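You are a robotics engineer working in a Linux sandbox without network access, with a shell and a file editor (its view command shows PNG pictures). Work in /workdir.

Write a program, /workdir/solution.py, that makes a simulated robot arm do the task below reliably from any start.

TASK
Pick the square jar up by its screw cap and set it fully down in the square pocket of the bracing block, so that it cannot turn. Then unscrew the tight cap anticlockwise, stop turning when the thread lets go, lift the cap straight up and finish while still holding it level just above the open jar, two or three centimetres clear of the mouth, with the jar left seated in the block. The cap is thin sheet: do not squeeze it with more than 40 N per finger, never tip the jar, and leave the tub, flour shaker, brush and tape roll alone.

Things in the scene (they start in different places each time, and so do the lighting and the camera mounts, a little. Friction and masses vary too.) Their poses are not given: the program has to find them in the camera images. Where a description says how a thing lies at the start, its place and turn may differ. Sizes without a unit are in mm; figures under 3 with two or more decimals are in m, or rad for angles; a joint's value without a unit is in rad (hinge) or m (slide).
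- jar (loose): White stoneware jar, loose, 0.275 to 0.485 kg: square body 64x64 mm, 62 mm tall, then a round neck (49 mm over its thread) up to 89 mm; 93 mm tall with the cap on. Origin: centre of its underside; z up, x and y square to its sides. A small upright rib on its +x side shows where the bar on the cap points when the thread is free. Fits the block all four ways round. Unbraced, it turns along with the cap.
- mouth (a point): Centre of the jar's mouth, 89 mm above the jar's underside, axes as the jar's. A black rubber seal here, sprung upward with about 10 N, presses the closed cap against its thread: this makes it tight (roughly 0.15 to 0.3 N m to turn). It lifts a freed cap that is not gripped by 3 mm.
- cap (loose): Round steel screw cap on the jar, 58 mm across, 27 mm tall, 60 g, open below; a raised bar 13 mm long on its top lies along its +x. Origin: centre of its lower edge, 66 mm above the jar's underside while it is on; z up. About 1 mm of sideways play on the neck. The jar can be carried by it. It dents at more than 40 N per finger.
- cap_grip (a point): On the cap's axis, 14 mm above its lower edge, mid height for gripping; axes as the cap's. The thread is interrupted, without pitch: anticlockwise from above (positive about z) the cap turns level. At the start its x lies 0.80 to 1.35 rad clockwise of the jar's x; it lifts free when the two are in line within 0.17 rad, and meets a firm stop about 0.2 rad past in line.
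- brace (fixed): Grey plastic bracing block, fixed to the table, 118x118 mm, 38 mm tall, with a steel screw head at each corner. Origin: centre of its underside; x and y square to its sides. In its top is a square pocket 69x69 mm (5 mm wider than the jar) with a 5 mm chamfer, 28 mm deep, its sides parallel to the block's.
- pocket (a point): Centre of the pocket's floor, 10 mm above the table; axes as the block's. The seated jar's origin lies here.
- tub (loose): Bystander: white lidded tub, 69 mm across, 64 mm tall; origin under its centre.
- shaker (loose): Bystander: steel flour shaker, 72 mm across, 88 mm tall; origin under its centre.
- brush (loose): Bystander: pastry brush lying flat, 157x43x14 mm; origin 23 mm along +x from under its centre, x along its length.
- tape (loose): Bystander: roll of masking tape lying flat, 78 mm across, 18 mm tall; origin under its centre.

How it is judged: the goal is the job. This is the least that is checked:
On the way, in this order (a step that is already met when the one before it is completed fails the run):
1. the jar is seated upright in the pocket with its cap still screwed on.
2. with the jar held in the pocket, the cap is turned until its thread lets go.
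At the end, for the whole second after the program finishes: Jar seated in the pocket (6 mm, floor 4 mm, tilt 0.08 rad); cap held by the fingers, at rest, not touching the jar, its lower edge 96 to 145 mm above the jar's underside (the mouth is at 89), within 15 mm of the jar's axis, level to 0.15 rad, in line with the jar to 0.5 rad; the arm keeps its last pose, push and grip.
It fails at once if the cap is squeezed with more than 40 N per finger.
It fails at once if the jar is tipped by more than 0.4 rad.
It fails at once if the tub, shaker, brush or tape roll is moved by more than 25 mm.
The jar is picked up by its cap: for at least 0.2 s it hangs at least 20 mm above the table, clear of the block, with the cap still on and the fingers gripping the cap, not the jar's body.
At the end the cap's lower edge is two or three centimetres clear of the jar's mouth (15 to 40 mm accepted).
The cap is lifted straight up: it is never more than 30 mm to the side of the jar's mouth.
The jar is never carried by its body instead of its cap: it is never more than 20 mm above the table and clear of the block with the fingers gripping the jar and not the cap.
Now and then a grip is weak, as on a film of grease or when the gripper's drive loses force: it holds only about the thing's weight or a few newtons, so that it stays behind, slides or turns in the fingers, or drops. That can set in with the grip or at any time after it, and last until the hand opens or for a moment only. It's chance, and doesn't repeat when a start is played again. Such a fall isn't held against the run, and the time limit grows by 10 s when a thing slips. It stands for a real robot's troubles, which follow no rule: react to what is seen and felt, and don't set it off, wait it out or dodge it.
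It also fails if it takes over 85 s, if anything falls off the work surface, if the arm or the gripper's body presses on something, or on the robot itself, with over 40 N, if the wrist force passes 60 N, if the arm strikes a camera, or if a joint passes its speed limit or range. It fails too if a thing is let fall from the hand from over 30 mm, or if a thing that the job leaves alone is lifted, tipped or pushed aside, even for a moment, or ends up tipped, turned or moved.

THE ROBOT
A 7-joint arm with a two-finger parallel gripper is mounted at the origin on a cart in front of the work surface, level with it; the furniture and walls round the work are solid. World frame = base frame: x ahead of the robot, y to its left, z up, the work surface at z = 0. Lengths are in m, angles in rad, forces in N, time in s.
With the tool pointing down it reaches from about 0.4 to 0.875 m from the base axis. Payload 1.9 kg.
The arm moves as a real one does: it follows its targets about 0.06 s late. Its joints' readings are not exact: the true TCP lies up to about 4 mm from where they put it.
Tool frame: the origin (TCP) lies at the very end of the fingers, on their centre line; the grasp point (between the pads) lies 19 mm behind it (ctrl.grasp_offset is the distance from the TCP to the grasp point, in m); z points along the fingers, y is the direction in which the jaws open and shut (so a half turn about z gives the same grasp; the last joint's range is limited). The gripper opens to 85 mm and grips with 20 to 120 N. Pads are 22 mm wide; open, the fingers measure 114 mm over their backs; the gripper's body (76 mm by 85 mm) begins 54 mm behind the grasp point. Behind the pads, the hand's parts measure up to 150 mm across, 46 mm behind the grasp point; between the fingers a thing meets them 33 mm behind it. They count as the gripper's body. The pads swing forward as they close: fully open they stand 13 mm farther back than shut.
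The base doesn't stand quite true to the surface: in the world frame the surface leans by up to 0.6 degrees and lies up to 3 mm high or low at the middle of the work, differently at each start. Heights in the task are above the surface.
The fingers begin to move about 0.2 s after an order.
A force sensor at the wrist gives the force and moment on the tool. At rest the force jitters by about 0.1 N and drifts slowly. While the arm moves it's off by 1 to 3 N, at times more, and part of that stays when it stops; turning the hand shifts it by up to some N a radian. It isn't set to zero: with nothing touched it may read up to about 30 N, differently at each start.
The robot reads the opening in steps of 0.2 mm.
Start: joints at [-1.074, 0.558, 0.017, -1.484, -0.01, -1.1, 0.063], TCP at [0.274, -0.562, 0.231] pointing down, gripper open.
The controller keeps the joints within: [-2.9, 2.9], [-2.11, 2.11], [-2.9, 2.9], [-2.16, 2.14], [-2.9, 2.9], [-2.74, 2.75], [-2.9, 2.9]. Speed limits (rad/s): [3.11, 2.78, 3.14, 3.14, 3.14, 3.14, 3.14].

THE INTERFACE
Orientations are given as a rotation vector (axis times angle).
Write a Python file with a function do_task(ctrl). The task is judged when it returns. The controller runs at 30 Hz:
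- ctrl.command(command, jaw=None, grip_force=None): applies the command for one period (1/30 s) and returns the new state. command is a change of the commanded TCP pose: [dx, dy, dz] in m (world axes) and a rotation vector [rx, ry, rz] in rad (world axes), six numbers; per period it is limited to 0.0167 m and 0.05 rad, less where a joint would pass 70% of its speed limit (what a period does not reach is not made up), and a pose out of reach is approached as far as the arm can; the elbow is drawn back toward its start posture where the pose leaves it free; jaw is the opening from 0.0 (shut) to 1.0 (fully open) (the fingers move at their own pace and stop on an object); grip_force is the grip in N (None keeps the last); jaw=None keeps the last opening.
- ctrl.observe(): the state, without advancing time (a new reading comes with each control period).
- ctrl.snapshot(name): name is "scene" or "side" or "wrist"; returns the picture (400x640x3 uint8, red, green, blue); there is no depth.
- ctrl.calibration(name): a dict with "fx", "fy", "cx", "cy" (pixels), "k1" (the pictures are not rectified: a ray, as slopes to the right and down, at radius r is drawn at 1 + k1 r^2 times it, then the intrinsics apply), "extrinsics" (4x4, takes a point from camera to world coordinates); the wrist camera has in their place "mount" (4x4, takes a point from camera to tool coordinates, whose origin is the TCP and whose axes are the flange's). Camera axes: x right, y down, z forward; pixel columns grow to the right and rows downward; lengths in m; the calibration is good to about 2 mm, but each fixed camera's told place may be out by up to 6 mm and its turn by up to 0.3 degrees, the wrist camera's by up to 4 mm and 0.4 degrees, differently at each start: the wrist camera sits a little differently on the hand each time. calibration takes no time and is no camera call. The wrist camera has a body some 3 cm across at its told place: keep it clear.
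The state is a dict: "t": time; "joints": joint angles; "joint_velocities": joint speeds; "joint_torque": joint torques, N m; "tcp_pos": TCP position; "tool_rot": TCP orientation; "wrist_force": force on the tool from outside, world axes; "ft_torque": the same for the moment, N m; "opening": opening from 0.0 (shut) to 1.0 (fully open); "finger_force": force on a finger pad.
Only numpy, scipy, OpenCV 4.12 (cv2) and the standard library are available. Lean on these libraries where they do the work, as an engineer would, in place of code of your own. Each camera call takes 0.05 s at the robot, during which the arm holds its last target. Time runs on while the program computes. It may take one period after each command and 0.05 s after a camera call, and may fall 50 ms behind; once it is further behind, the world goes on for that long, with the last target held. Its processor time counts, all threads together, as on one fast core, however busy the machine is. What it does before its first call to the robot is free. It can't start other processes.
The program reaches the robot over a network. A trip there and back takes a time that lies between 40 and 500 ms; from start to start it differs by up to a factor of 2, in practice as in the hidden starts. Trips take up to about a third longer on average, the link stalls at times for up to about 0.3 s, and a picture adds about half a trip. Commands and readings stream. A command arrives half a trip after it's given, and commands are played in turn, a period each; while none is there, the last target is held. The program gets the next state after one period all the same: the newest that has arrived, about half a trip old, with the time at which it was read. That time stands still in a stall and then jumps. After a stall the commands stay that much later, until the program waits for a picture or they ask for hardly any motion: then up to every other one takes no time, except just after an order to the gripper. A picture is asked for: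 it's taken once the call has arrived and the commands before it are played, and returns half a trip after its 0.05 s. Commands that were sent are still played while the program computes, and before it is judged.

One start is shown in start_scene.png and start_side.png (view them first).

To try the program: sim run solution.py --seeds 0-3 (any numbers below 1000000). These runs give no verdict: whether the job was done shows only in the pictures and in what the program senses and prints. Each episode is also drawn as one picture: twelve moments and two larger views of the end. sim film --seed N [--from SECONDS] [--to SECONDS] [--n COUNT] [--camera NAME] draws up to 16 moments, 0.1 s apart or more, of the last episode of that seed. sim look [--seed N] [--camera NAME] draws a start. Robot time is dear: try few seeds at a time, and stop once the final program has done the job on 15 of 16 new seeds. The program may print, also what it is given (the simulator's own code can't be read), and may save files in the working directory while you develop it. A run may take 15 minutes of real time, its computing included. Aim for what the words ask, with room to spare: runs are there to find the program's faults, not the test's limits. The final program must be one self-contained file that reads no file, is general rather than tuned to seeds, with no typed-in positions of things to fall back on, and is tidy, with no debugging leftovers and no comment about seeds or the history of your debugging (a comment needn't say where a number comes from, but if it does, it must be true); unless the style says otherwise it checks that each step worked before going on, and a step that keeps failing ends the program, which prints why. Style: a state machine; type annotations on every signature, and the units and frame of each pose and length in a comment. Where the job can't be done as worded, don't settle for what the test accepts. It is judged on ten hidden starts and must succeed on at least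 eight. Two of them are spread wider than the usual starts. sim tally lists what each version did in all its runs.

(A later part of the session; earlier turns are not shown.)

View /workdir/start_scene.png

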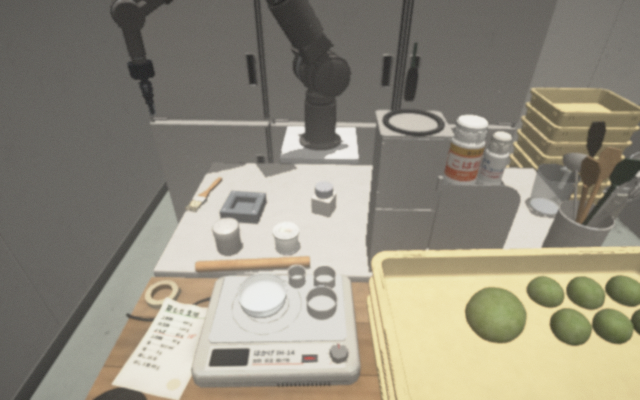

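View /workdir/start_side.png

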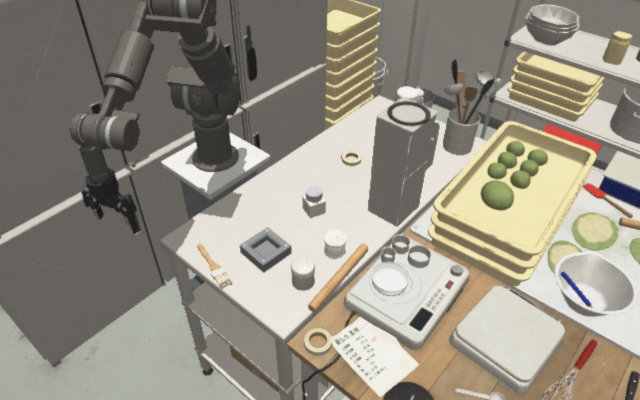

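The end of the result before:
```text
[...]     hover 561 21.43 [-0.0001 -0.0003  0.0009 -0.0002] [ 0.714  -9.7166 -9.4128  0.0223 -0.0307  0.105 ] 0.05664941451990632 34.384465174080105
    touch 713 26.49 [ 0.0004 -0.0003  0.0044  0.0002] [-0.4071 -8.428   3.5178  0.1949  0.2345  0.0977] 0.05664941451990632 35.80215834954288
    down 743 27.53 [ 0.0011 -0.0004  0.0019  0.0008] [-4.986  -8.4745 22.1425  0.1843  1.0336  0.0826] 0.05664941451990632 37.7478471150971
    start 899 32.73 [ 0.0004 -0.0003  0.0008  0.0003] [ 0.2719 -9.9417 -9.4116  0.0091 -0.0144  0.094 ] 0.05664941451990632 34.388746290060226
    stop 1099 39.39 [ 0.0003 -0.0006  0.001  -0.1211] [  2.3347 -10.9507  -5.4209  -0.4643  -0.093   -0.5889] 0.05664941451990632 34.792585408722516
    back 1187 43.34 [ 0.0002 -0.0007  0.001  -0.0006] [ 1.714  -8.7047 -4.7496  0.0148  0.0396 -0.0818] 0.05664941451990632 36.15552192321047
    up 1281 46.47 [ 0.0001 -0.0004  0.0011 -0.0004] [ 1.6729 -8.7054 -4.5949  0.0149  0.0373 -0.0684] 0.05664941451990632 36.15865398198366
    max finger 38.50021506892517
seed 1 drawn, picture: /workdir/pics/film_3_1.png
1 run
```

```bash
cd /workdir; cat > plot.py <<'E'
import cv2,numpy as np,pickle,sys
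from scipy.spatial.transform import Rotation as R
def plot(key,a,b,out='m.png'):
    cal,sh,log=pickle.load(open(f'data/r_{key}.pkl','rb'));L=log[a:b];g=lambda k:np.array([l[k] for l in L])
    h=R.from_rotvec(g('tool_rot')).apply([1,0,0]);yaw=np.unwrap(np.arctan2(h[:,1],h[:,0]))
    h0=R.from_rotvec(log[0]['tool_rot']).apply([1,0,0]);cy=g('cum')[:,5]+np.arctan2(h0[1],h0[0]);yaw+=2*np.pi*np.round((cy[0]-yaw[0])/2/np.pi)
    cz=g('cum')[:,2]+log[0]['tcp_pos'][2];F=g('wrist_force');T=g('ft_torque')
    rows=[('z',[g('tcp_pos')[:,2],cz]),('yaw',[yaw,cy]),('Fz',[F[:,2]]),('Fxy',[F[:,0]-F[0,0],F[:,1]-F[0,1]]),('Tz',[T[:,2]]),('finger',[g('finger_force')]),('gap',[g('opening')*85])]
    W,H=1500,190;ims=[]
    for n,ys in rows:
        im=np.full((H,W,3),255,'u1');lo,hi=np.min(ys),np.max(ys)+1e-6
        for v in np.linspace(lo,hi,5):
            y=int(H-12-(v-lo)/(hi-lo)*(H-24));cv2.line(im,(60,y),(W,y),(220,)*3);cv2.putText(im,'%.3f'%v,(0,y+4),0,.4,(0,0,0))
        for i in range(0,len(L),max(len(L)//15,1)):
            x=int(60+i/len(L)*(W-60));cv2.line(im,(x,0),(x,H),(220,)*3);cv2.putText(im,'%d/%.1f'%(a+i,L[i]['t']),(x,H-1),0,.35,(90,)*3)
        for y,c in zip(ys,[(200,0,0),(0,0,220)]):cv2.polylines(im,[np.c_[60+np.arange(len(y))/len(y)*(W-60),H-12-(y-lo)/(hi-lo)*(H-24)].astype('i4')],0,c,1,cv2.LINE_AA)
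        cv2.putText(im,n,(70,20),0,.6,(0,120,0),2);ims.append(im)
    cv2.imwrite(out,np.vstack(ims))
    im=[s[0][:,:,::-1] for s in sh];im+=[im[0]*0]*(-len(im)%3)
    cv2.imwrite('m2.png',np.vstack([np.hstack(im[i:i+3]) for i in range(0,len(im),3)]))
if __name__=='__main__':plot(sys.argv[1],int(sys.argv[2]),int(sys.argv[3]))
E
python3 plot.py 359.915 370 1300
```

View /workdir/m.png

View /workdir/m2.png

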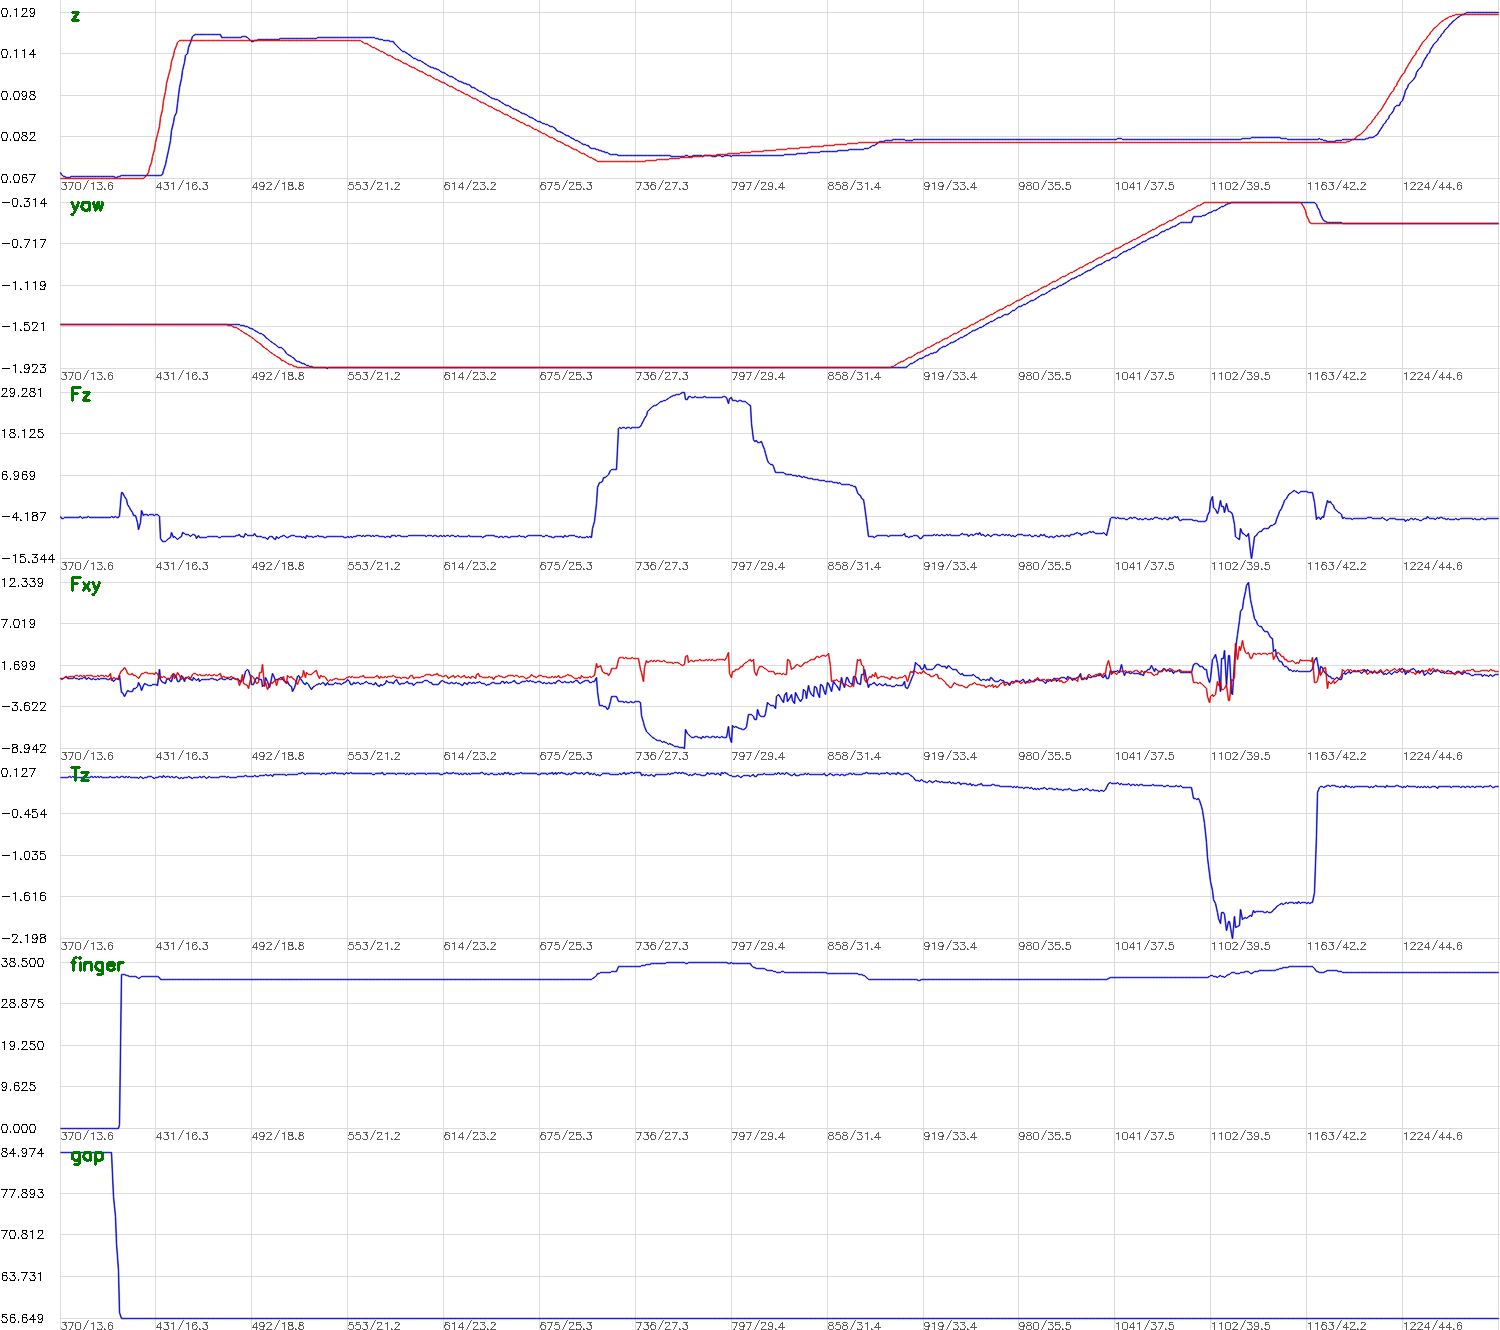

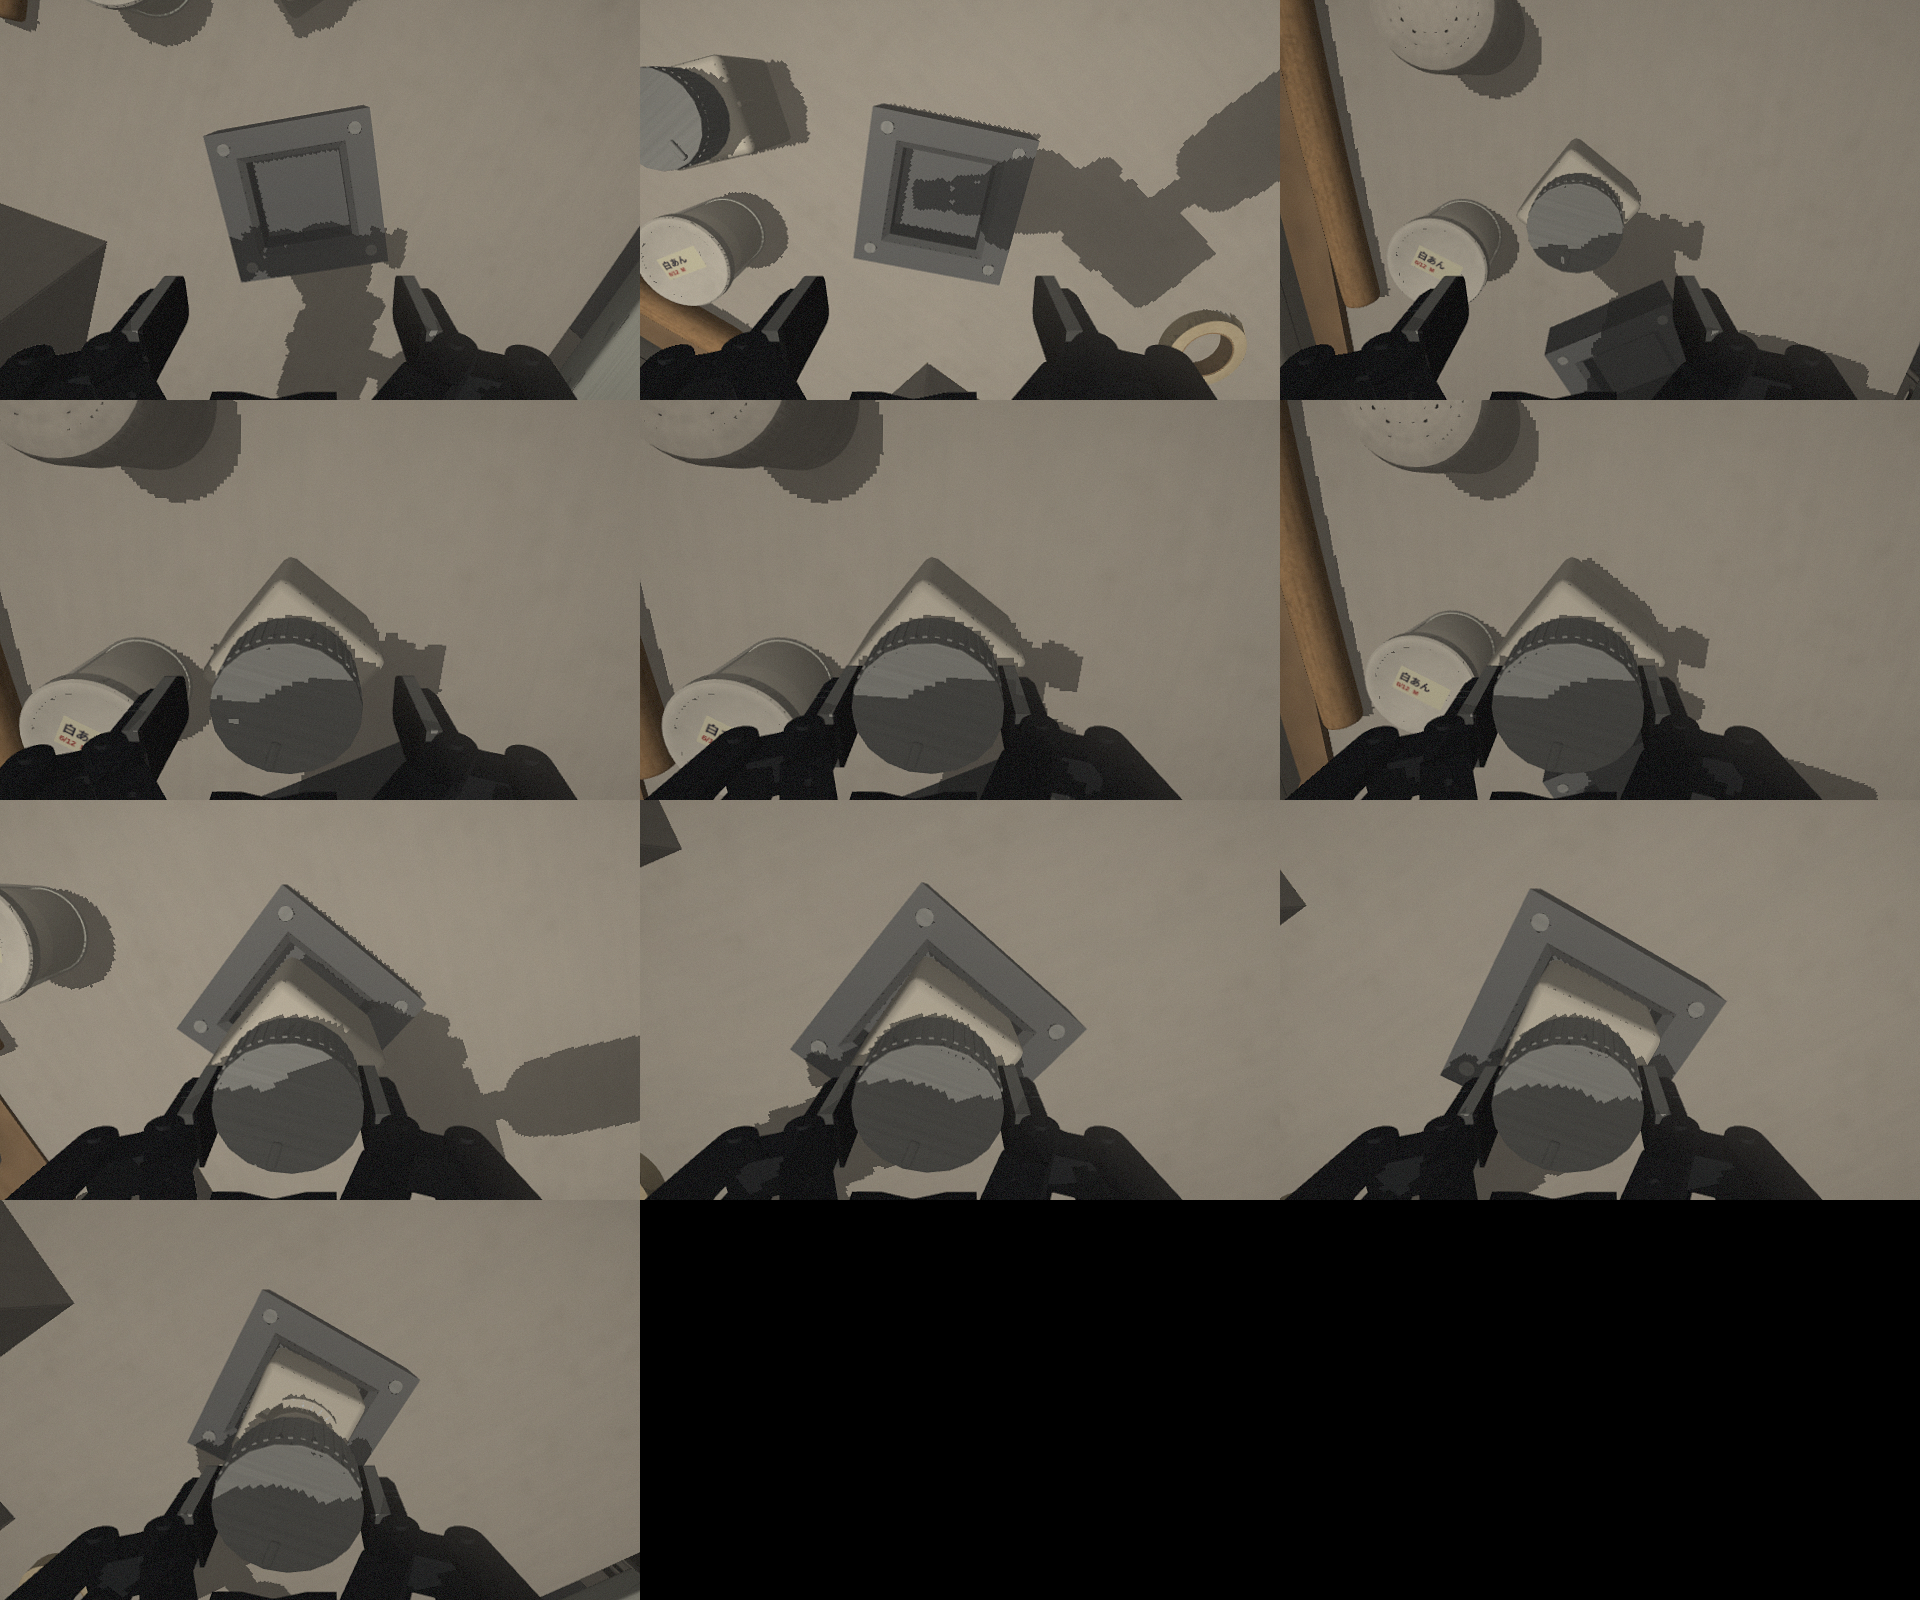

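```bash
cd /workdir; cat > part_task.py <<'E'


# ------------------------------------------------------------------------------------ planning

# The tall cabinet that is part of the bench: x and y of two opposite corners (m, world).
CABINET = np.array([[0.630, 0.155], [0.790, 0.480]])
# The hand seen from above, as discs x, y, radius (m; x toward the camera): body, knuckles, camera.
HAND = np.array([[0, 0, 0.052], [0, 0.054, 0.022], [0, -0.054, 0.022], [0.05, 0, 0.03], [0.082, 0, 0.03]])
MARGIN = 0.015       # m kept from the cabinet and the bystanders where there is room for it
WRIST_RANGE = 2.6    # rad of yaw either side of the direction away from the base
STROKE = 1.5         # rad; turning the hand this far frees any cap that does not slip


def bearing(place: Array) -> float:
    """Direction (rad) of a world point seen from the base."""
    return float(np.arctan2(place[1], place[0]))


def cabinet_clearance(poses: Array) -> Array:
    """Distance (m) from the hand to the cabinet for an ... x 4 array of hand poses."""
    discs = (poses[..., :1] + 1j * poses[..., 1:2]) + np.exp(1j * poses[..., 3:]) * (HAND[:, 0] + 1j * HAND[:, 1])
    discs = np.stack([discs.real, discs.imag], axis=-1)
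    return (np.linalg.norm(discs - np.clip(discs, *CABINET), axis=-1) - HAND[:, 2]).min(axis=-1)


def usable_yaws(place: Array) -> tuple[Array, Array]:
    """Hand yaws (rad) in the wrist's range over a world point, and which keep off the cabinet."""
    yaws = bearing(place) + np.arange(-WRIST_RANGE, WRIST_RANGE, 0.02)
    clearance = cabinet_clearance(np.c_[np.tile(place[:3], (len(yaws), 1)), yaws])
    return yaws, clearance >= min(MARGIN, clearance.max() - 0.006)


def plan_grip(jar: Array, block: Array, preferred: float) -> float:
    """A hand yaw (rad) for taking the jar from which it can also be set square in the pocket."""
    yaws, usable = usable_yaws(jar)
    placing = np.array([plan_placing(block, yaw + block[3] - jar[3], yaw)[0] for yaw in yaws])
    return float(yaws[np.argmin(100 * ~usable + placing + 0.3 * np.abs(yaws - preferred))])


def plan_placing(block: Array, square: float, present: float) -> tuple[float, float]:
    """Cost and hand yaw (rad) of the best quarter turn from `square` for setting the jar down."""
    yaws = square + QUARTER * np.arange(-6, 7)
    yaws = yaws[np.abs(yaws - bearing(block)) < WRIST_RANGE]
    clearance = cabinet_clearance(np.c_[np.tile(block[:3], (len(yaws), 1)), yaws])
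    costs = 500 * np.maximum(MARGIN - clearance, 0) + np.abs(yaws - present)
    return float(costs.min()), float(yaws[costs.argmin()])


def plan_stroke(place: Array, present: float) -> tuple[float, float]:
    """First and last yaw (rad) of the longest useful anticlockwise stroke over a world point."""
    yaws, usable = usable_yaws(place)
    ends = yaws.copy()
    for i in range(len(yaws) - 2, -1, -1):
        if usable[i] and usable[i + 1]:
            ends[i] = ends[i + 1]
    room = np.minimum(ends - yaws, STROKE)
    first = np.argmax(room - 0.1 * np.abs(yaws - present) - ~usable)
    return float(yaws[first]), float(yaws[first] + room[first])


def viewpoint(place: Array, height: float, yaw: float) -> Array:
    """A hand pose at a height (m) over a world point, drawn back from the cabinet if need be."""
    pose = np.array([place[0], place[1], height, yaw])
    while cabinet_clearance(pose) < 2 * MARGIN:
        pose[0] -= 0.005
    return pose


def plan_route(start: Array, goal: Array, obstacles: Array) -> tuple[list[Array], float]:
    """Hand poses leading to the goal, and the least distance (m) they leave to the obstacles.

    obstacles: N x 3 discs x, y, radius (m, world) for the hand's axis to keep out of.
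    """
    middle = (start + goal) / 2
    vias = np.array([[middle[0] + dx, middle[1] + dy, middle[2], yaw] for yaw in (middle[3], start[3], goal[3])
                     for dx in np.linspace(-0.2, 0.1, 16) for dy in np.linspace(-0.16, 0.16, 9)])
    vias = np.vstack([middle, vias[np.hypot(vias[:, 0], vias[:, 1]) > 0.39]])[:, None]
    u = np.linspace(0, 1, 16)[:, None]
    paths = np.concatenate([start + (vias - start) * u, vias + (goal - vias) * u], axis=1)
    gaps = (np.linalg.norm(paths[:, :, None, :2] - obstacles[:, :2], axis=-1) - obstacles[:, 2]).min(axis=-1, initial=1.0)
    crowding = np.maximum(MARGIN - gaps, 0) + 10 * np.maximum(MARGIN - cabinet_clearance(paths), 0)
    costs = np.linalg.norm(np.diff(paths[..., :2], axis=1), axis=-1).sum(axis=1) + 5 * crowding.sum(axis=1)
    costs[0] -= 0.05  # going straight saves a stop
    best = costs.argmin()
    return ([vias[best, 0], goal] if best else [goal]), float(gaps[best].min())


# ------------------------------------------------------------------------------------ the task

# Hand poses x, y, z (m, world), yaw (rad) from which the wrist camera sees the whole work area.
SURVEY_POSES = np.array([[0.57, -0.25, 0.38, 0.0], [0.56, -0.04, 0.38, 0.0], [0.49, 0.15, 0.38, 0.0]])
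AREA_CENTRE, AREA_REACH = np.array([0.52, -0.04, 0.0]), np.array([0.24, 0.40])  # m, world
LOOK_HEIGHT = 0.15     # m, TCP above the table for close pictures
GRIP_HEIGHT = 0.067    # m, TCP above the jar's underside: the pads are on the cap, off the shoulder
CARRY_LOW, CARRY_HIGH = 0.060, 0.115  # m, jar above the table: over the block, over the bystanders too
FINAL_GAP = 0.025      # m between the jar's mouth and the cap's lower edge at the end
GRIP_FORCE = 24.0      # N; the pads press about a sixth harder than ordered
LOOSE_GAP = 0.078      # m between the pads when they let go of the cap in the pocket
GOOD_FIT = 0.6         # least share of an outline's edges that has to be found
MAX_VISITS = 6         # times that a step may be entered
NO_OBSTACLES = np.zeros((0, 3))


class Step(Enum):
    SURVEY = auto()
    MEASURE_BLOCK = auto()
    FIND_JAR = auto()
    GRIP_JAR = auto()
    LIFT_JAR = auto()
    CARRY = auto()
    ALIGN = auto()
    SEAT = auto()
    LET_GO = auto()
    GRIP_CAP = auto()
    UNSCREW = auto()
    LIFT_CAP = auto()
    CHECK = auto()
    PUT_CAP_BACK = auto()
    DONE = auto()


class Task:
    """The state machine: each step is a method that checks its result and names the next step."""

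    def __init__(self, ctrl: Any) -> None:
        self.arm = Arm(ctrl)
        self.block = np.zeros(4)          # pose of the block
        self.jar = np.zeros(4)            # pose of the jar, where last seen
        self.candidates: list[Array] = []  # other places where the jar may be
        self.obstacles = NO_OBSTACLES     # discs for the carried jar's axis to keep out of
        self.hang = GRIP_HEIGHT           # m from the TCP down to the gripped jar's underside
        self.empty = np.zeros(6)          # wrench read with the open hand round the cap
        self.stroke_end = 0.0             # rad, yaw at which the present stroke has to stop
        self.closed_z: float | None = None  # m, world: the seated jar's underside, by its closed cap
        self.freed = False                # whether the thread has let go

    def run(self) -> None:
        visits: Counter[Step] = Counter()
        step, why = Step.SURVEY, "start"
        while step is not Step.DONE:
            visits[step] += 1
            if visits[step] > MAX_VISITS:
                raise Failure(f"{step.name} keeps being needed ({why})")
            print(f"{self.arm.state['t']:5.1f} s  {step.name}: {why}")
            step, why = getattr(self, step.name.lower())()
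        print(f"{self.arm.state['t']:5.1f} s  DONE: {why}")

    # Helpers.

    def go(self, goal: Array, speed: float = 0.3) -> None:
        """Take the empty hand to a pose, round the cabinet."""
        for pose in plan_route(self.arm.target, goal, NO_OBSTACLES)[0]:
            if not self.arm.move(pose, speed):
                raise Failure("the hand bumped into something")

    def at_height(self, z: float) -> Array:
        """The commanded hand pose with another height (m, world)."""
        return np.r_[self.arm.target[:2], z, self.arm.target[3]]

    def holding(self) -> bool:
        """Whether the pads are a cap's width apart."""
        return abs(self.arm.gap - 2 * CAP_RADIUS) < 0.005

    def firm(self) -> bool:
        """Whether the pads are on the cap with about the ordered force."""
        return self.holding() and self.arm.state["finger_force"] > 0.6 * GRIP_FORCE

    def see_cap(self) -> tuple[Array | None, View]:
        """Look at the cap between the fingers; its pose is given as that of a jar screwed to it."""
        view = self.arm.look()
        share, pose = fit([view], CAP, self.arm.pose - [0, 0, self.hang, 0])
        print('   cap', share, pose - self.arm.pose)  #DBG
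        return (pose if share > GOOD_FIT else None), view

    def in_pocket(self, jar: Array) -> bool:
        """Whether a jar at this pose stands on the pocket's floor."""
        offset = jar[:3] - self.block[:3] - [0, 0, POCKET_FLOOR]
        return bool(np.linalg.norm(offset[:2]) < 0.007 and offset[2] < 0.007)

    def side_step(self, force: Array) -> Array:
        """A small change of pose (m) that gives way to a side force (N) beyond the sensor's error."""
        size = np.linalg.norm(force[:2])
        return np.r_[force[:2] / max(size, 1.0) * np.clip((size - 4.0) * 1.5e-5, 0, 1.2e-4), 0, 0]

    def set_down(self, floor: float, free: tuple[float, float]) -> bool:
        """Lower the held thing until it rests, with the TCP at about `floor` (m, world).

        The readings come late and contact is stiff, so the target leads the measured height by
        little, except between the TCP heights in `free`. Returns False if it stops higher up.
        """
        arm = self.arm
        arm.settle()
        hanging = arm.hold(0.2)
        for _ in range(round(15 / PERIOD)):
            force, z = arm.wrench - hanging, arm.pose[2]
            if force[2] > (2.5 if z < floor + 0.004 else 12.0) or z < floor - 0.004 or not self.holding():
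                break
            lowest = max(z - (0.0025 if z < floor + 0.002 else 0.0035), floor - 0.006)
            if free[0] < z < free[1]:
                lowest = min(lowest, max(z - 0.012, free[0]))
            drop = np.clip(arm.target[2] - lowest, 0, 0.001 if arm.target[2] > floor + 0.001 else 0.00015)
            arm.step(arm.target - [0, 0, drop, 0] + self.side_step(force))
        print('   down', z - floor, arm.target[2] - floor, force)  #DBG
        arm.move(self.at_height(max(z, arm.target[2])))
        return z < floor + 0.004

    def close_on_cap(self) -> bool:
        """Zero the force readings, shut the fingers and tell whether they hold the cap."""
        self.arm.settle()
        self.empty = self.arm.hold(0.25)
        self.arm.jaws(0.0, GRIP_FORCE)
        return self.firm()

    # Steps.

    def survey(self) -> tuple[Step, str]:
        """Find the block, the jar and the tall bystanders roughly, from high above."""
        views = []
        self.go(self.at_height(max(self.arm.target[2], 0.23)))
        for pose in SURVEY_POSES:
            self.go(pose, 0.4)
            views.append(self.arm.look())
        score, self.block = search(views, BLOCK, AREA_CENTRE, AREA_REACH, 0.002)[0]
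        ranked = []
        for match, pose in search(views, CAP, AREA_CENTRE, AREA_REACH, 0.002, 4):
            ranked.append((match * np.sqrt(min(jar_yaw(views, pose)[0], 6.0)), pose))
            print('   cand', match, ranked[-1])  #DBG
        self.jar, *self.candidates = (pose for _, pose in sorted(ranked, key=lambda item: -item[0]))
        discs = [[*pose[:2], radius + JAR_HALF * np.sqrt(2)] for radius, height in BYSTANDERS
                 for match, pose in search(views, ring(radius, height), AREA_CENTRE, AREA_REACH, 0.002, 4) if match > 0.3]
        self.obstacles = np.reshape(discs, (-1, 3))
        print('   block', score, self.block, self.obstacles[:, :2].round(3).tolist())  #DBG
        if score < 0.25:
            return Step.SURVEY, "no block in sight"
        return Step.MEASURE_BLOCK, "block in sight"

    def measure_block(self) -> tuple[Step, str]:
        """Measure the block from close by at two yaws, which also corrects the camera's mount."""
        views = []
        for turn in (-1.0, -2.3):
            self.go(viewpoint(self.block, LOOK_HEIGHT, bearing(self.block) + turn))
            views.append(self.arm.look())
        share, pose = fit(views, BLOCK, self.block, calibrate=True)
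        print('   block', share, pose, self.arm.camera.mount[:3, 3] - self.arm.camera.told[:3, 3], cabinet_clearance(np.r_[pose[:3], -1.5]))  #DBG
        if share < GOOD_FIT:
            self.arm.camera.correct(np.zeros(6))
            return Step.SURVEY, "the block's outline does not fit"
        self.block = pose
        return Step.FIND_JAR, f"block at {pose.round(3)}"

    def find_jar(self) -> tuple[Step, str]:
        """Look for the jar round its last known place: on the table, on the block or in it."""
        self.go(viewpoint(self.jar, LOOK_HEIGHT + 0.06, bearing(self.jar) - 1.5))
        view = self.arm.look()
        near_block = np.linalg.norm(self.jar[:2] - self.block[:2]) < 0.16
        matches = [match for z in ((0.0, POCKET_FLOOR, 0.025, BLOCK_TOP) if near_block else (0.0,))
                   for match in search([view], CAP, np.r_[self.jar[:2], self.block[2] + z], np.full(2, 0.09), 0.0015, 2)]
        for _, guess in sorted(matches, key=lambda match: 3 * np.linalg.norm(match[1][:2] - self.jar[:2]) - match[0])[:3]:
            share, pose = fit([view], CAP, guess)
            clarity, pose[3] = jar_yaw([view], pose)
            print('   jar', share, clarity, pose)  #DBG
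            on_block = np.linalg.norm(pose[:2] - self.block[:2]) < 0.12
            if share > GOOD_FIT and (on_block or (clarity > 2.0 and abs(pose[2] - self.block[2]) < 0.014)):
                self.jar = pose
                if self.in_pocket(pose):
                    self.go(np.r_[pose[:2], LOOK_HEIGHT, plan_stroke(pose, self.arm.target[3])[0]])
                    self.go(self.at_height(pose[2] + GRIP_HEIGHT), 0.1)
                    return Step.GRIP_CAP, "the jar stands in the pocket"
                return Step.GRIP_JAR, f"jar at {pose.round(3)}"
        if not self.candidates:
            return Step.SURVEY, "no upright jar in sight"
        self.jar = self.candidates.pop(0)
        return Step.FIND_JAR, "no jar there"

    def grip_jar(self) -> tuple[Step, str]:
        """Take a last look from straight above, then grip the cap."""
        self.candidates = []
        yaw = plan_grip(self.jar, self.block, self.arm.target[3])
        self.go(np.r_[self.jar[:2], self.jar[2] + LOOK_HEIGHT - 0.01, yaw])
        view = self.arm.look()
        share, pose = fit([view], CAP, self.jar)
        if share < GOOD_FIT:
            return Step.FIND_JAR, "the cap's outline does not fit"
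        self.jar[:3] = pose[:3]
        print('   jar', share, pose, jar_yaw([view], pose))  #DBG
        self.hang = GRIP_HEIGHT
        self.go(np.r_[pose[:2], pose[2] + GRIP_HEIGHT, yaw], 0.12)
        if not self.close_on_cap():
            return Step.LET_GO, "no firm grip on the cap"
        return Step.LIFT_JAR, "cap gripped"

    def lift_jar(self) -> tuple[Step, str]:
        """Lift the jar and check by weight and by sight that it came along."""
        arm = self.arm
        arm.move(self.at_height(self.jar[2] + self.hang + CARRY_LOW), 0.1, self.holding)
        cap, view = self.see_cap()
        weight = self.empty[2] - arm.hold(0.2)[2]
        print('   weight', weight)  #DBG
        if not self.holding():
            return Step.LET_GO, "the jar stayed behind"
        if cap is not None:
            self.hang = arm.pose[2] - cap[2]
        if cap is None or weight < 1.8 or self.hang > GRIP_HEIGHT + 0.004 or not self.firm():
            floor = self.jar[2] + self.hang
            self.set_down(floor, (floor + 0.004, np.inf))
            return Step.LET_GO, "the jar slides in the fingers"
        return Step.CARRY, f"the jar hangs from the cap, {weight:.1f} N"

    def carry(self) -> tuple[Step, str]:
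        """Carry the jar over the pocket: low and round the bystanders, or else above them."""
        arm = self.arm
        obstacles = self.obstacles[np.linalg.norm(self.obstacles[:, :2] - self.jar[:2], axis=1) > 0.05]
        yaw = plan_placing(self.block, arm.target[3] + self.block[3] - self.jar[3], arm.target[3])[1]
        hover = np.r_[self.block[:2], self.block[2] + CARRY_LOW + self.hang, yaw]
        route, clearance = plan_route(arm.target, hover, obstacles)
        print('   route', route, clearance)  #DBG
        if clearance < 0.005:
            high = self.block[2] + CARRY_HIGH + self.hang
            route = [np.r_[pose[:2], high, pose[3]] for pose in (arm.target, *route)] + [hover]
        self.jar[3] += yaw - arm.target[3]

        def still_held() -> bool:
            if self.holding():
                self.jar[:2] = arm.pose[:2]
            return self.holding()

        for pose in route:
            if not arm.move(pose, 0.2, still_held):
                if self.holding():
                    raise Failure("the carried jar bumped into something")
                return Step.LET_GO, "the jar dropped"
        return Step.ALIGN, "over the pocket"

    def align(self) -> tuple[Step, str]:
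        """See how the jar hangs now, and bring it square over the pocket."""
        arm = self.arm
        cap, view = self.see_cap()
        if not self.holding():
            return Step.LET_GO, "the jar dropped"
        if cap is None:
            return Step.ALIGN, "the cap's outline does not fit"
        clarity, yaw = jar_yaw([view], cap)
        print('   yaw', clarity, wrap(yaw - self.jar[3], QUARTER))  #DBG
        turn = wrap(self.block[3] - (yaw if clarity > 3.0 else self.jar[3]), QUARTER)
        self.hang, self.jar = arm.pose[2] - cap[2], self.block.copy()
        offset = spin(turn)[:2, :2] @ (cap[:2] - arm.pose[:2])  # m, world: TCP to the jar's axis
        if not arm.move(np.r_[self.block[:2] - offset, self.block[2] + BLOCK_TOP + 0.006 + self.hang, arm.target[3] + turn],
                        0.06, self.holding):
            return Step.LET_GO, "the jar dropped"
        return Step.SEAT, f"turned by {turn:.2f} rad"

    def seat(self) -> tuple[Step, str]:
        """Lower the jar by feel to the pocket's floor, and leave it standing there."""
        floor = self.block[2] + POCKET_FLOOR + self.hang
        down = self.set_down(floor, (floor + 0.003, floor + 0.021))
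        if not self.holding():
            return Step.LET_GO, "the jar dropped"
        if not down:
            self.arm.move(self.at_height(self.block[2] + CARRY_LOW + self.hang), 0.08, self.holding)
            return Step.ALIGN, "the jar stuck above the floor"
        return Step.GRIP_CAP, "the jar rests on the pocket's floor"

    def let_go(self) -> tuple[Step, str]:
        """Open the hand and rise clear of the jar."""
        self.arm.jaws(1.0, GRIP_FORCE)
        self.arm.move(self.at_height(max(self.arm.target[2], LOOK_HEIGHT)), 0.15)
        return Step.FIND_JAR, "hand clear"

    def grip_cap(self) -> tuple[Step, str]:
        """Let the jar stand free, see that it is seated and grip the cap anew for a full stroke.

        The fresh grip carries no load, so that the seal's push stands out when the thread lets go.
        """
        arm = self.arm
        arm.jaws(LOOSE_GAP / FULL_GAP, GRIP_FORCE)
        self.hang = arm.target[2] - self.block[2] - POCKET_FLOOR
        first, self.stroke_end = plan_stroke(self.block, arm.target[3])
        away = viewpoint(arm.target, LOOK_HEIGHT, first)
        sweep = np.linspace(arm.target, np.r_[arm.target[:3], first], 30)
        if cabinet_clearance(sweep).min() < min(MARGIN, cabinet_clearance(sweep[[0, -1]]).min()) - 0.003:
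            for pose in (self.at_height(LOOK_HEIGHT), away, np.r_[sweep[-1, :2], LOOK_HEIGHT, first]):
                self.go(pose, 0.15)
        arm.move(sweep[-1], 0.12)
        cap, _ = self.see_cap()
        if cap is None or not (self.freed or self.in_pocket(cap)):
            return Step.LET_GO, "the jar is not seen seated"
        if self.closed_z is None:
            self.closed_z = float(cap[2])
        self.freed = self.freed or cap[2] > self.closed_z + 0.002
        print('   seat', cap - self.block, first, self.stroke_end)  #DBG
        self.hang = GRIP_HEIGHT
        goal = np.r_[cap[:2] if self.freed else (cap[:2] + self.block[:2]) / 2, cap[2] + GRIP_HEIGHT, first]
        arm.move(goal, 0.05)
        if not self.close_on_cap():
            return Step.GRIP_CAP, "no firm grip on the cap"
        return (Step.LIFT_CAP, "the cap is loose") if self.freed else (Step.UNSCREW, "jar seated, cap gripped")

    def unscrew(self) -> tuple[Step, str]:
        """Turn anticlockwise until the seal pushes the cap up into the hand.

        The target leads the measured yaw by less than the width of the thread's gap, so however
        late the readings are, the cap comes to rest in that gap and short of the stop.
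        """
        arm = self.arm
        lead, start = 0.12, arm.target[3]  # rad
        arm.hold(0.3)
        history = [arm.hold(0.2)] * 12
        for _ in range(round(20 / PERIOD)):
            yaw = arm.pose[3]
            history.append(arm.wrench)
            recent, before = np.median(history[-3:], axis=0), np.median(history[-12:-4], axis=0)
            if recent[2] - before[2] > 3.0 and recent[2] - self.empty[2] > -1.5:
                arm.move(np.r_[arm.target[:3], yaw + lead])
                self.freed = True
                return Step.LIFT_CAP, f"the thread let go after {yaw - start:.2f} rad"
            if recent[5] - history[0][5] < -0.8:
                arm.move(np.r_[arm.target[:3], yaw - 0.2])
                self.freed = True
                return Step.LIFT_CAP, "the cap met its stop"
            if not self.firm():
                return Step.GRIP_CAP, "the grip gave way"
            if yaw > self.stroke_end - 0.01:
                break
            turn = np.clip(min(yaw + lead, self.stroke_end) - arm.target[3], 0, 0.4 * PERIOD)
            arm.step(arm.target + [0, 0, 0, turn] + self.side_step(recent - self.empty))
        return Step.GRIP_CAP, "the stroke ended with the thread still holding"

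    def lift_cap(self) -> tuple[Step, str]:
        """Lift straight up, at first only far enough to feel whether the jar comes along."""
        arm = self.arm
        floor = arm.target[2]
        arm.settle()
        arm.move(self.at_height(floor + 0.008), 0.025)
        arm.settle()
        load = self.empty[2] - arm.hold(0.3)[2]
        print('   load', load)  #DBG
        if load > 2.4:
            self.set_down(floor, (0.0, 0.0))
            self.freed = False
            return Step.GRIP_CAP, "the jar came up with the cap"
        arm.move(self.at_height(self.closed_z + JAR_MOUTH + FINAL_GAP - CAP_BOTTOM + self.hang), 0.05)
        return Step.CHECK, "cap lifted"

    def check(self) -> tuple[Step, str]:
        """See that the cap sits firmly in the fingers at the right height over the jar."""
        arm = self.arm
        cap, _ = self.see_cap()
        load = self.empty[2] - arm.hold(0.2)[2]
        print('   load', load)  #DBG
        if cap is None or not self.firm() or abs(arm.pose[2] - cap[2] - self.hang) > 0.003 or load > 2.4:
            self.freed = load <= 2.4
            self.hang = self.hang if cap is None else arm.pose[2] - cap[2]
            return Step.PUT_CAP_BACK, "the cap is not firmly held" if self.freed else "the jar hangs from the cap"
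        gap = cap[2] + CAP_BOTTOM - self.closed_z - JAR_MOUTH
        return Step.DONE, f"the cap is held {1000 * gap:.0f} mm above the mouth"

    def put_cap_back(self) -> tuple[Step, str]:
        """Rest the cap on the jar again for a new grip."""
        arm = self.arm
        if self.holding():
            floor = self.closed_z + self.hang + 0.003 * self.freed
            self.set_down(floor, (floor + 0.003, floor + 0.018))
        arm.jaws(1.0, GRIP_FORCE)
        arm.move(self.at_height(self.closed_z + GRIP_HEIGHT + 0.01), 0.08)
        return Step.GRIP_CAP, "cap back on the jar"


def do_task(ctrl: Any) -> None:
    """Do the job; if a step keeps failing, stop and say why."""
    cv2.setNumThreads(1)
    try:
        Task(ctrl).run()
    except Failure as failure:
        print(f"Gave up: {failure}")
E
cat > build.sh <<'E'
cat part_vision.py part_arm.py part_task.py part_dbg.py > dev.py
cat part_vision.py part_arm.py part_task.py | grep -v '#DBG' > solution.py
E
sh build.sh; sim run dev.py --seeds 20; sim run dev.py --seeds 6
```

```text
seed 20: ran (69.6 s, 0.46 s of it while the program computed)
  peaks (forces smoothed over 0.04 s; joint_speed as a share of its limit): {'wrist_N': 20.56, 'joint_speed': 0.34}
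  printed:
    key 359.915
      0.0 s  SURVEY: start
       cand 0.5387564301490784 (np.float64(1.319678349508649), array([ 0.508, -0.132,  0.   ,  0.   ]))
       cand 0.48188158869743347 (np.float64(0.6964462338663776), array([ 0.638, -0.262,  0.   ,  0.   ]))
       cand 0.4644230306148529 (np.float64(0.5465568995501948), array([ 0.674, -0.088,  0.   ,  0.   ]))
       cand 0.39751720428466797 (np.float64(0.5703981215086117), array([0.454, 0.278, 0.   , 0.   ]))
       block 0.605371356010437 [0.392  0.128  0.     0.0654] [[0.672, -0.084], [0.442, 0.296], [0.638, -0.272], [0.504, -0.136], [0.64, -0.26], [0.67, -0.086], [0.448, 0.288], [0.51, -0.138]]
     10.1 s  MEASURE_BLOCK: block in sight
       block 0.8984375 [0.3978 0.1274 0.0021 0.0277] [ 0.0005 -0.0004  0.    ] 0.15792062363655598
     15.0 s  FIND_JAR: block at [0.398 0.127 0.002 0.028]
       jar 0.9722222222222222 4.73197825332136 [ 0.5139 -0.1313  0.0038 -0.3316]
     18.5 s  GRIP_JAR: jar at [ 0.514 -0.131  0.004 -0.332]
       jar 0.9722222222222222 [ 0.5142 -0.1319  0.0038  0.    ] (5.41259932203726, -0.3316125578789366)
     23.6 s  LIFT_JAR: cap gripped
       cap 1.0 [ 0.0002 -0.0005 -0.0678  1.751 ]
       weight 3.6207074412698512
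     25.7 s  CARRY: the jar hangs from the cap, 3.6 N
       route [array([ 0.3978,  0.1274,  0.13  , -1.3908])] 0.08118265867474725
     27.8 s  ALIGN: over the pocket
       cap 1.0 [ 0.0004 -0.0003 -0.0681  1.3911]
       yaw 16.145399681339686 0.00722974836936241
     29.3 s  SEAT: turned by -0.01 rad
       down -0.0009255309098620268 -0.0027646062153771217 [ 0.4269  0.0441  3.3084  0.041  -0.0291 -0.007 ]
     33.9 s  GRIP_CAP: the jar rests on the pocket's floor
       cap 0.9696969696969697 [ 0.0011 -0.0002 -0.0688  1.3927]
       seat [-0.0003 -0.0005  0.009  -0.0272] -1.390128437615684 0.10987156238431606
     37.3 s  UNSCREW: jar seated, cap gripped
     42.5 s  LIFT_CAP: the thread let go after 1.44 rad
       load 3.4990939808320873
       down 0.00972538216235748 0.006093644712253751 [-0.6842  0.9752 -1.7345  0.1896  0.0871  0.006 ]
     60.9 s  GRIP_CAP: the jar came up with the cap
       cap 0.9305555555555556 [ 0.0072  0.0009 -0.0752 -0.1719]
       seat [ 0.0033  0.0007  0.0113 -0.0277] 0.16987156238431755 1.6698715623843174
     64.6 s  LIFT_CAP: the cap is loose
       load 1.1666453744738314
     67.1 s  CHECK: cap lifted
       cap 0.975 [ 0.0001  0.0007 -0.0678 -0.1699]
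       load 0.9584871122245302
     68.1 s  DONE: the cap is held 25 mm above the mouth
    max finger 30.404165326617658
seed 20 drawn, picture: /workdir/pics/film_4_20.png
1 run
seed 6: stopped at 95.01 s: out of time (95.01 s, 0.64 s of it while the program computed)
  peaks (forces smoothed over 0.04 s; joint_speed as a share of its limit): {'wrist_N': 23.35, 'joint_speed': 0.36}
  printed:
    key 359.915
      0.0 s  SURVEY: start
       cand 0.48915526270866394 (np.float64(0.5973579807011125), array([ 0.564, -0.086,  0.   ,  0.   ]))
       cand 0.48832932114601135 (np.float64(0.526915199454592), array([0.432, 0.298, 0.   , 0.   ]))
       cand 0.48120900988578796 (np.float64(1.1787165338500865), array([0.52 , 0.238, 0.   , 0.   ]))
       cand 0.39050036668777466 (np.float64(0.9565266427547738), array([0.282, 0.204, 0.   , 0.   ]))
       block 0.7506135702133179 [ 0.578  -0.226   0.      1.4399] [[0.418, 0.312], [0.636, 0.024], [0.556, -0.088], [0.52, 0.248], [0.558, -0.088], [0.636, 0.02], [0.422, 0.312], [0.524, 0.246]]
     10.2 s  MEASURE_BLOCK: block in sight
       block 0.9895833333333334 [ 0.5808 -0.2233  0.0055  1.4204] [ 0.0005 -0.0007  0.0001] 0.3295364022857263
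     18.9 s  FIND_JAR: block at [ 0.581 -0.223  0.005  1.42 ]
       jar 0.9861111111111112 10.903043033919005 [0.5264 0.2361 0.0042 0.0175]
     23.4 s  GRIP_JAR: jar at [0.526 0.236 0.004 0.017]
       jar 1.0 [0.5262 0.2358 0.0043 0.0001] (14.436554342155876, 0.0)
     28.9 s  LET_GO: no firm grip on the cap
     30.7 s  FIND_JAR: hand clear
       jar 0.9722222222222222 14.582084275305917 [ 0.525   0.2358  0.0037 -0.0349]
     32.3 s  GRIP_JAR: jar at [ 0.525  0.236  0.004 -0.035]
       jar 1.0 [ 0.526   0.2361  0.0068 -0.0001] (14.481793346416314, -0.03490658503990396)
     36.4 s  LIFT_JAR: cap gripped
       cap 0.975 [ 0.0001 -0.0005 -0.0703  1.0782]
       weight 4.30321756725933
     38.5 s  CARRY: the jar hangs from the cap, 4.3 N
       route [array([ 0.4334, -0.1136,  0.1348, -1.1356]), array([ 0.5808, -0.2233,  0.1358, -1.1933])] 0.013719891904856146
     42.7 s  ALIGN: over the pocket
       cap 0.9743589743589743 [-0.0001 -0.0005 -0.0705  1.1936]
       yaw 9.071286807549903 -0.006718805538392214
     44.3 s  SEAT: turned by 0.01 rad
       down -5.782516469345078e-05 -0.0023919555131877435 [ 0.4517  0.3966  3.6091  0.0311 -0.0131 -0.0069]
     49.5 s  GRIP_CAP: the jar rests on the pocket's floor
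       cap 0.9855072463768116 [ 0.0004 -0.0008 -0.0715  1.188 ]
       seat [ 0.0005 -0.0007  0.0098 -1.42  ] -1.1871308255107753 0.3128691744892247
     53.3 s  UNSCREW: jar seated, cap gripped
     54.5 s  LIFT_CAP: the thread let go after 0.06 rad
       load 3.979433797740347
       down 0.0009551921330758217 -0.001445791036479488 [-0.2414  0.3202  4.2901  0.1129  0.0346  0.0014]
     59.2 s  GRIP_CAP: the jar came up with the cap
       cap 1.0 [ 0.0016 -0.0012 -0.0687  1.0069]
       seat [ 0.0018 -0.0017  0.0098 -1.4199] -1.0071308255107752 0.49286917448922485
     62.6 s  UNSCREW: jar seated, cap gripped
     63.8 s  LIFT_CAP: the thread let go after 0.07 rad
       load 4.133394931070343
       down 0.0009858838875842768 -0.0014161615589019655 [ 0.0684  1.227   7.589   0.1395  0.0654 -0.0223]
     68.0 s  GRIP_CAP: the jar came up with the cap
       cap 1.0 [ 0.0032 -0.002  -0.0679  0.8257]
       seat [ 0.0032 -0.0032  0.0105 -1.4207] -0.827130825510775 0.672869174489225
     71.4 s  UNSCREW: jar seated, cap gripped
     76.8 s  LIFT_CAP: the thread let go after 1.23 rad
       load 11.461990797720572
    max finger 32.470972845330834
seed 6 drawn, picture: /workdir/pics/film_5_6.png
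1 run
```

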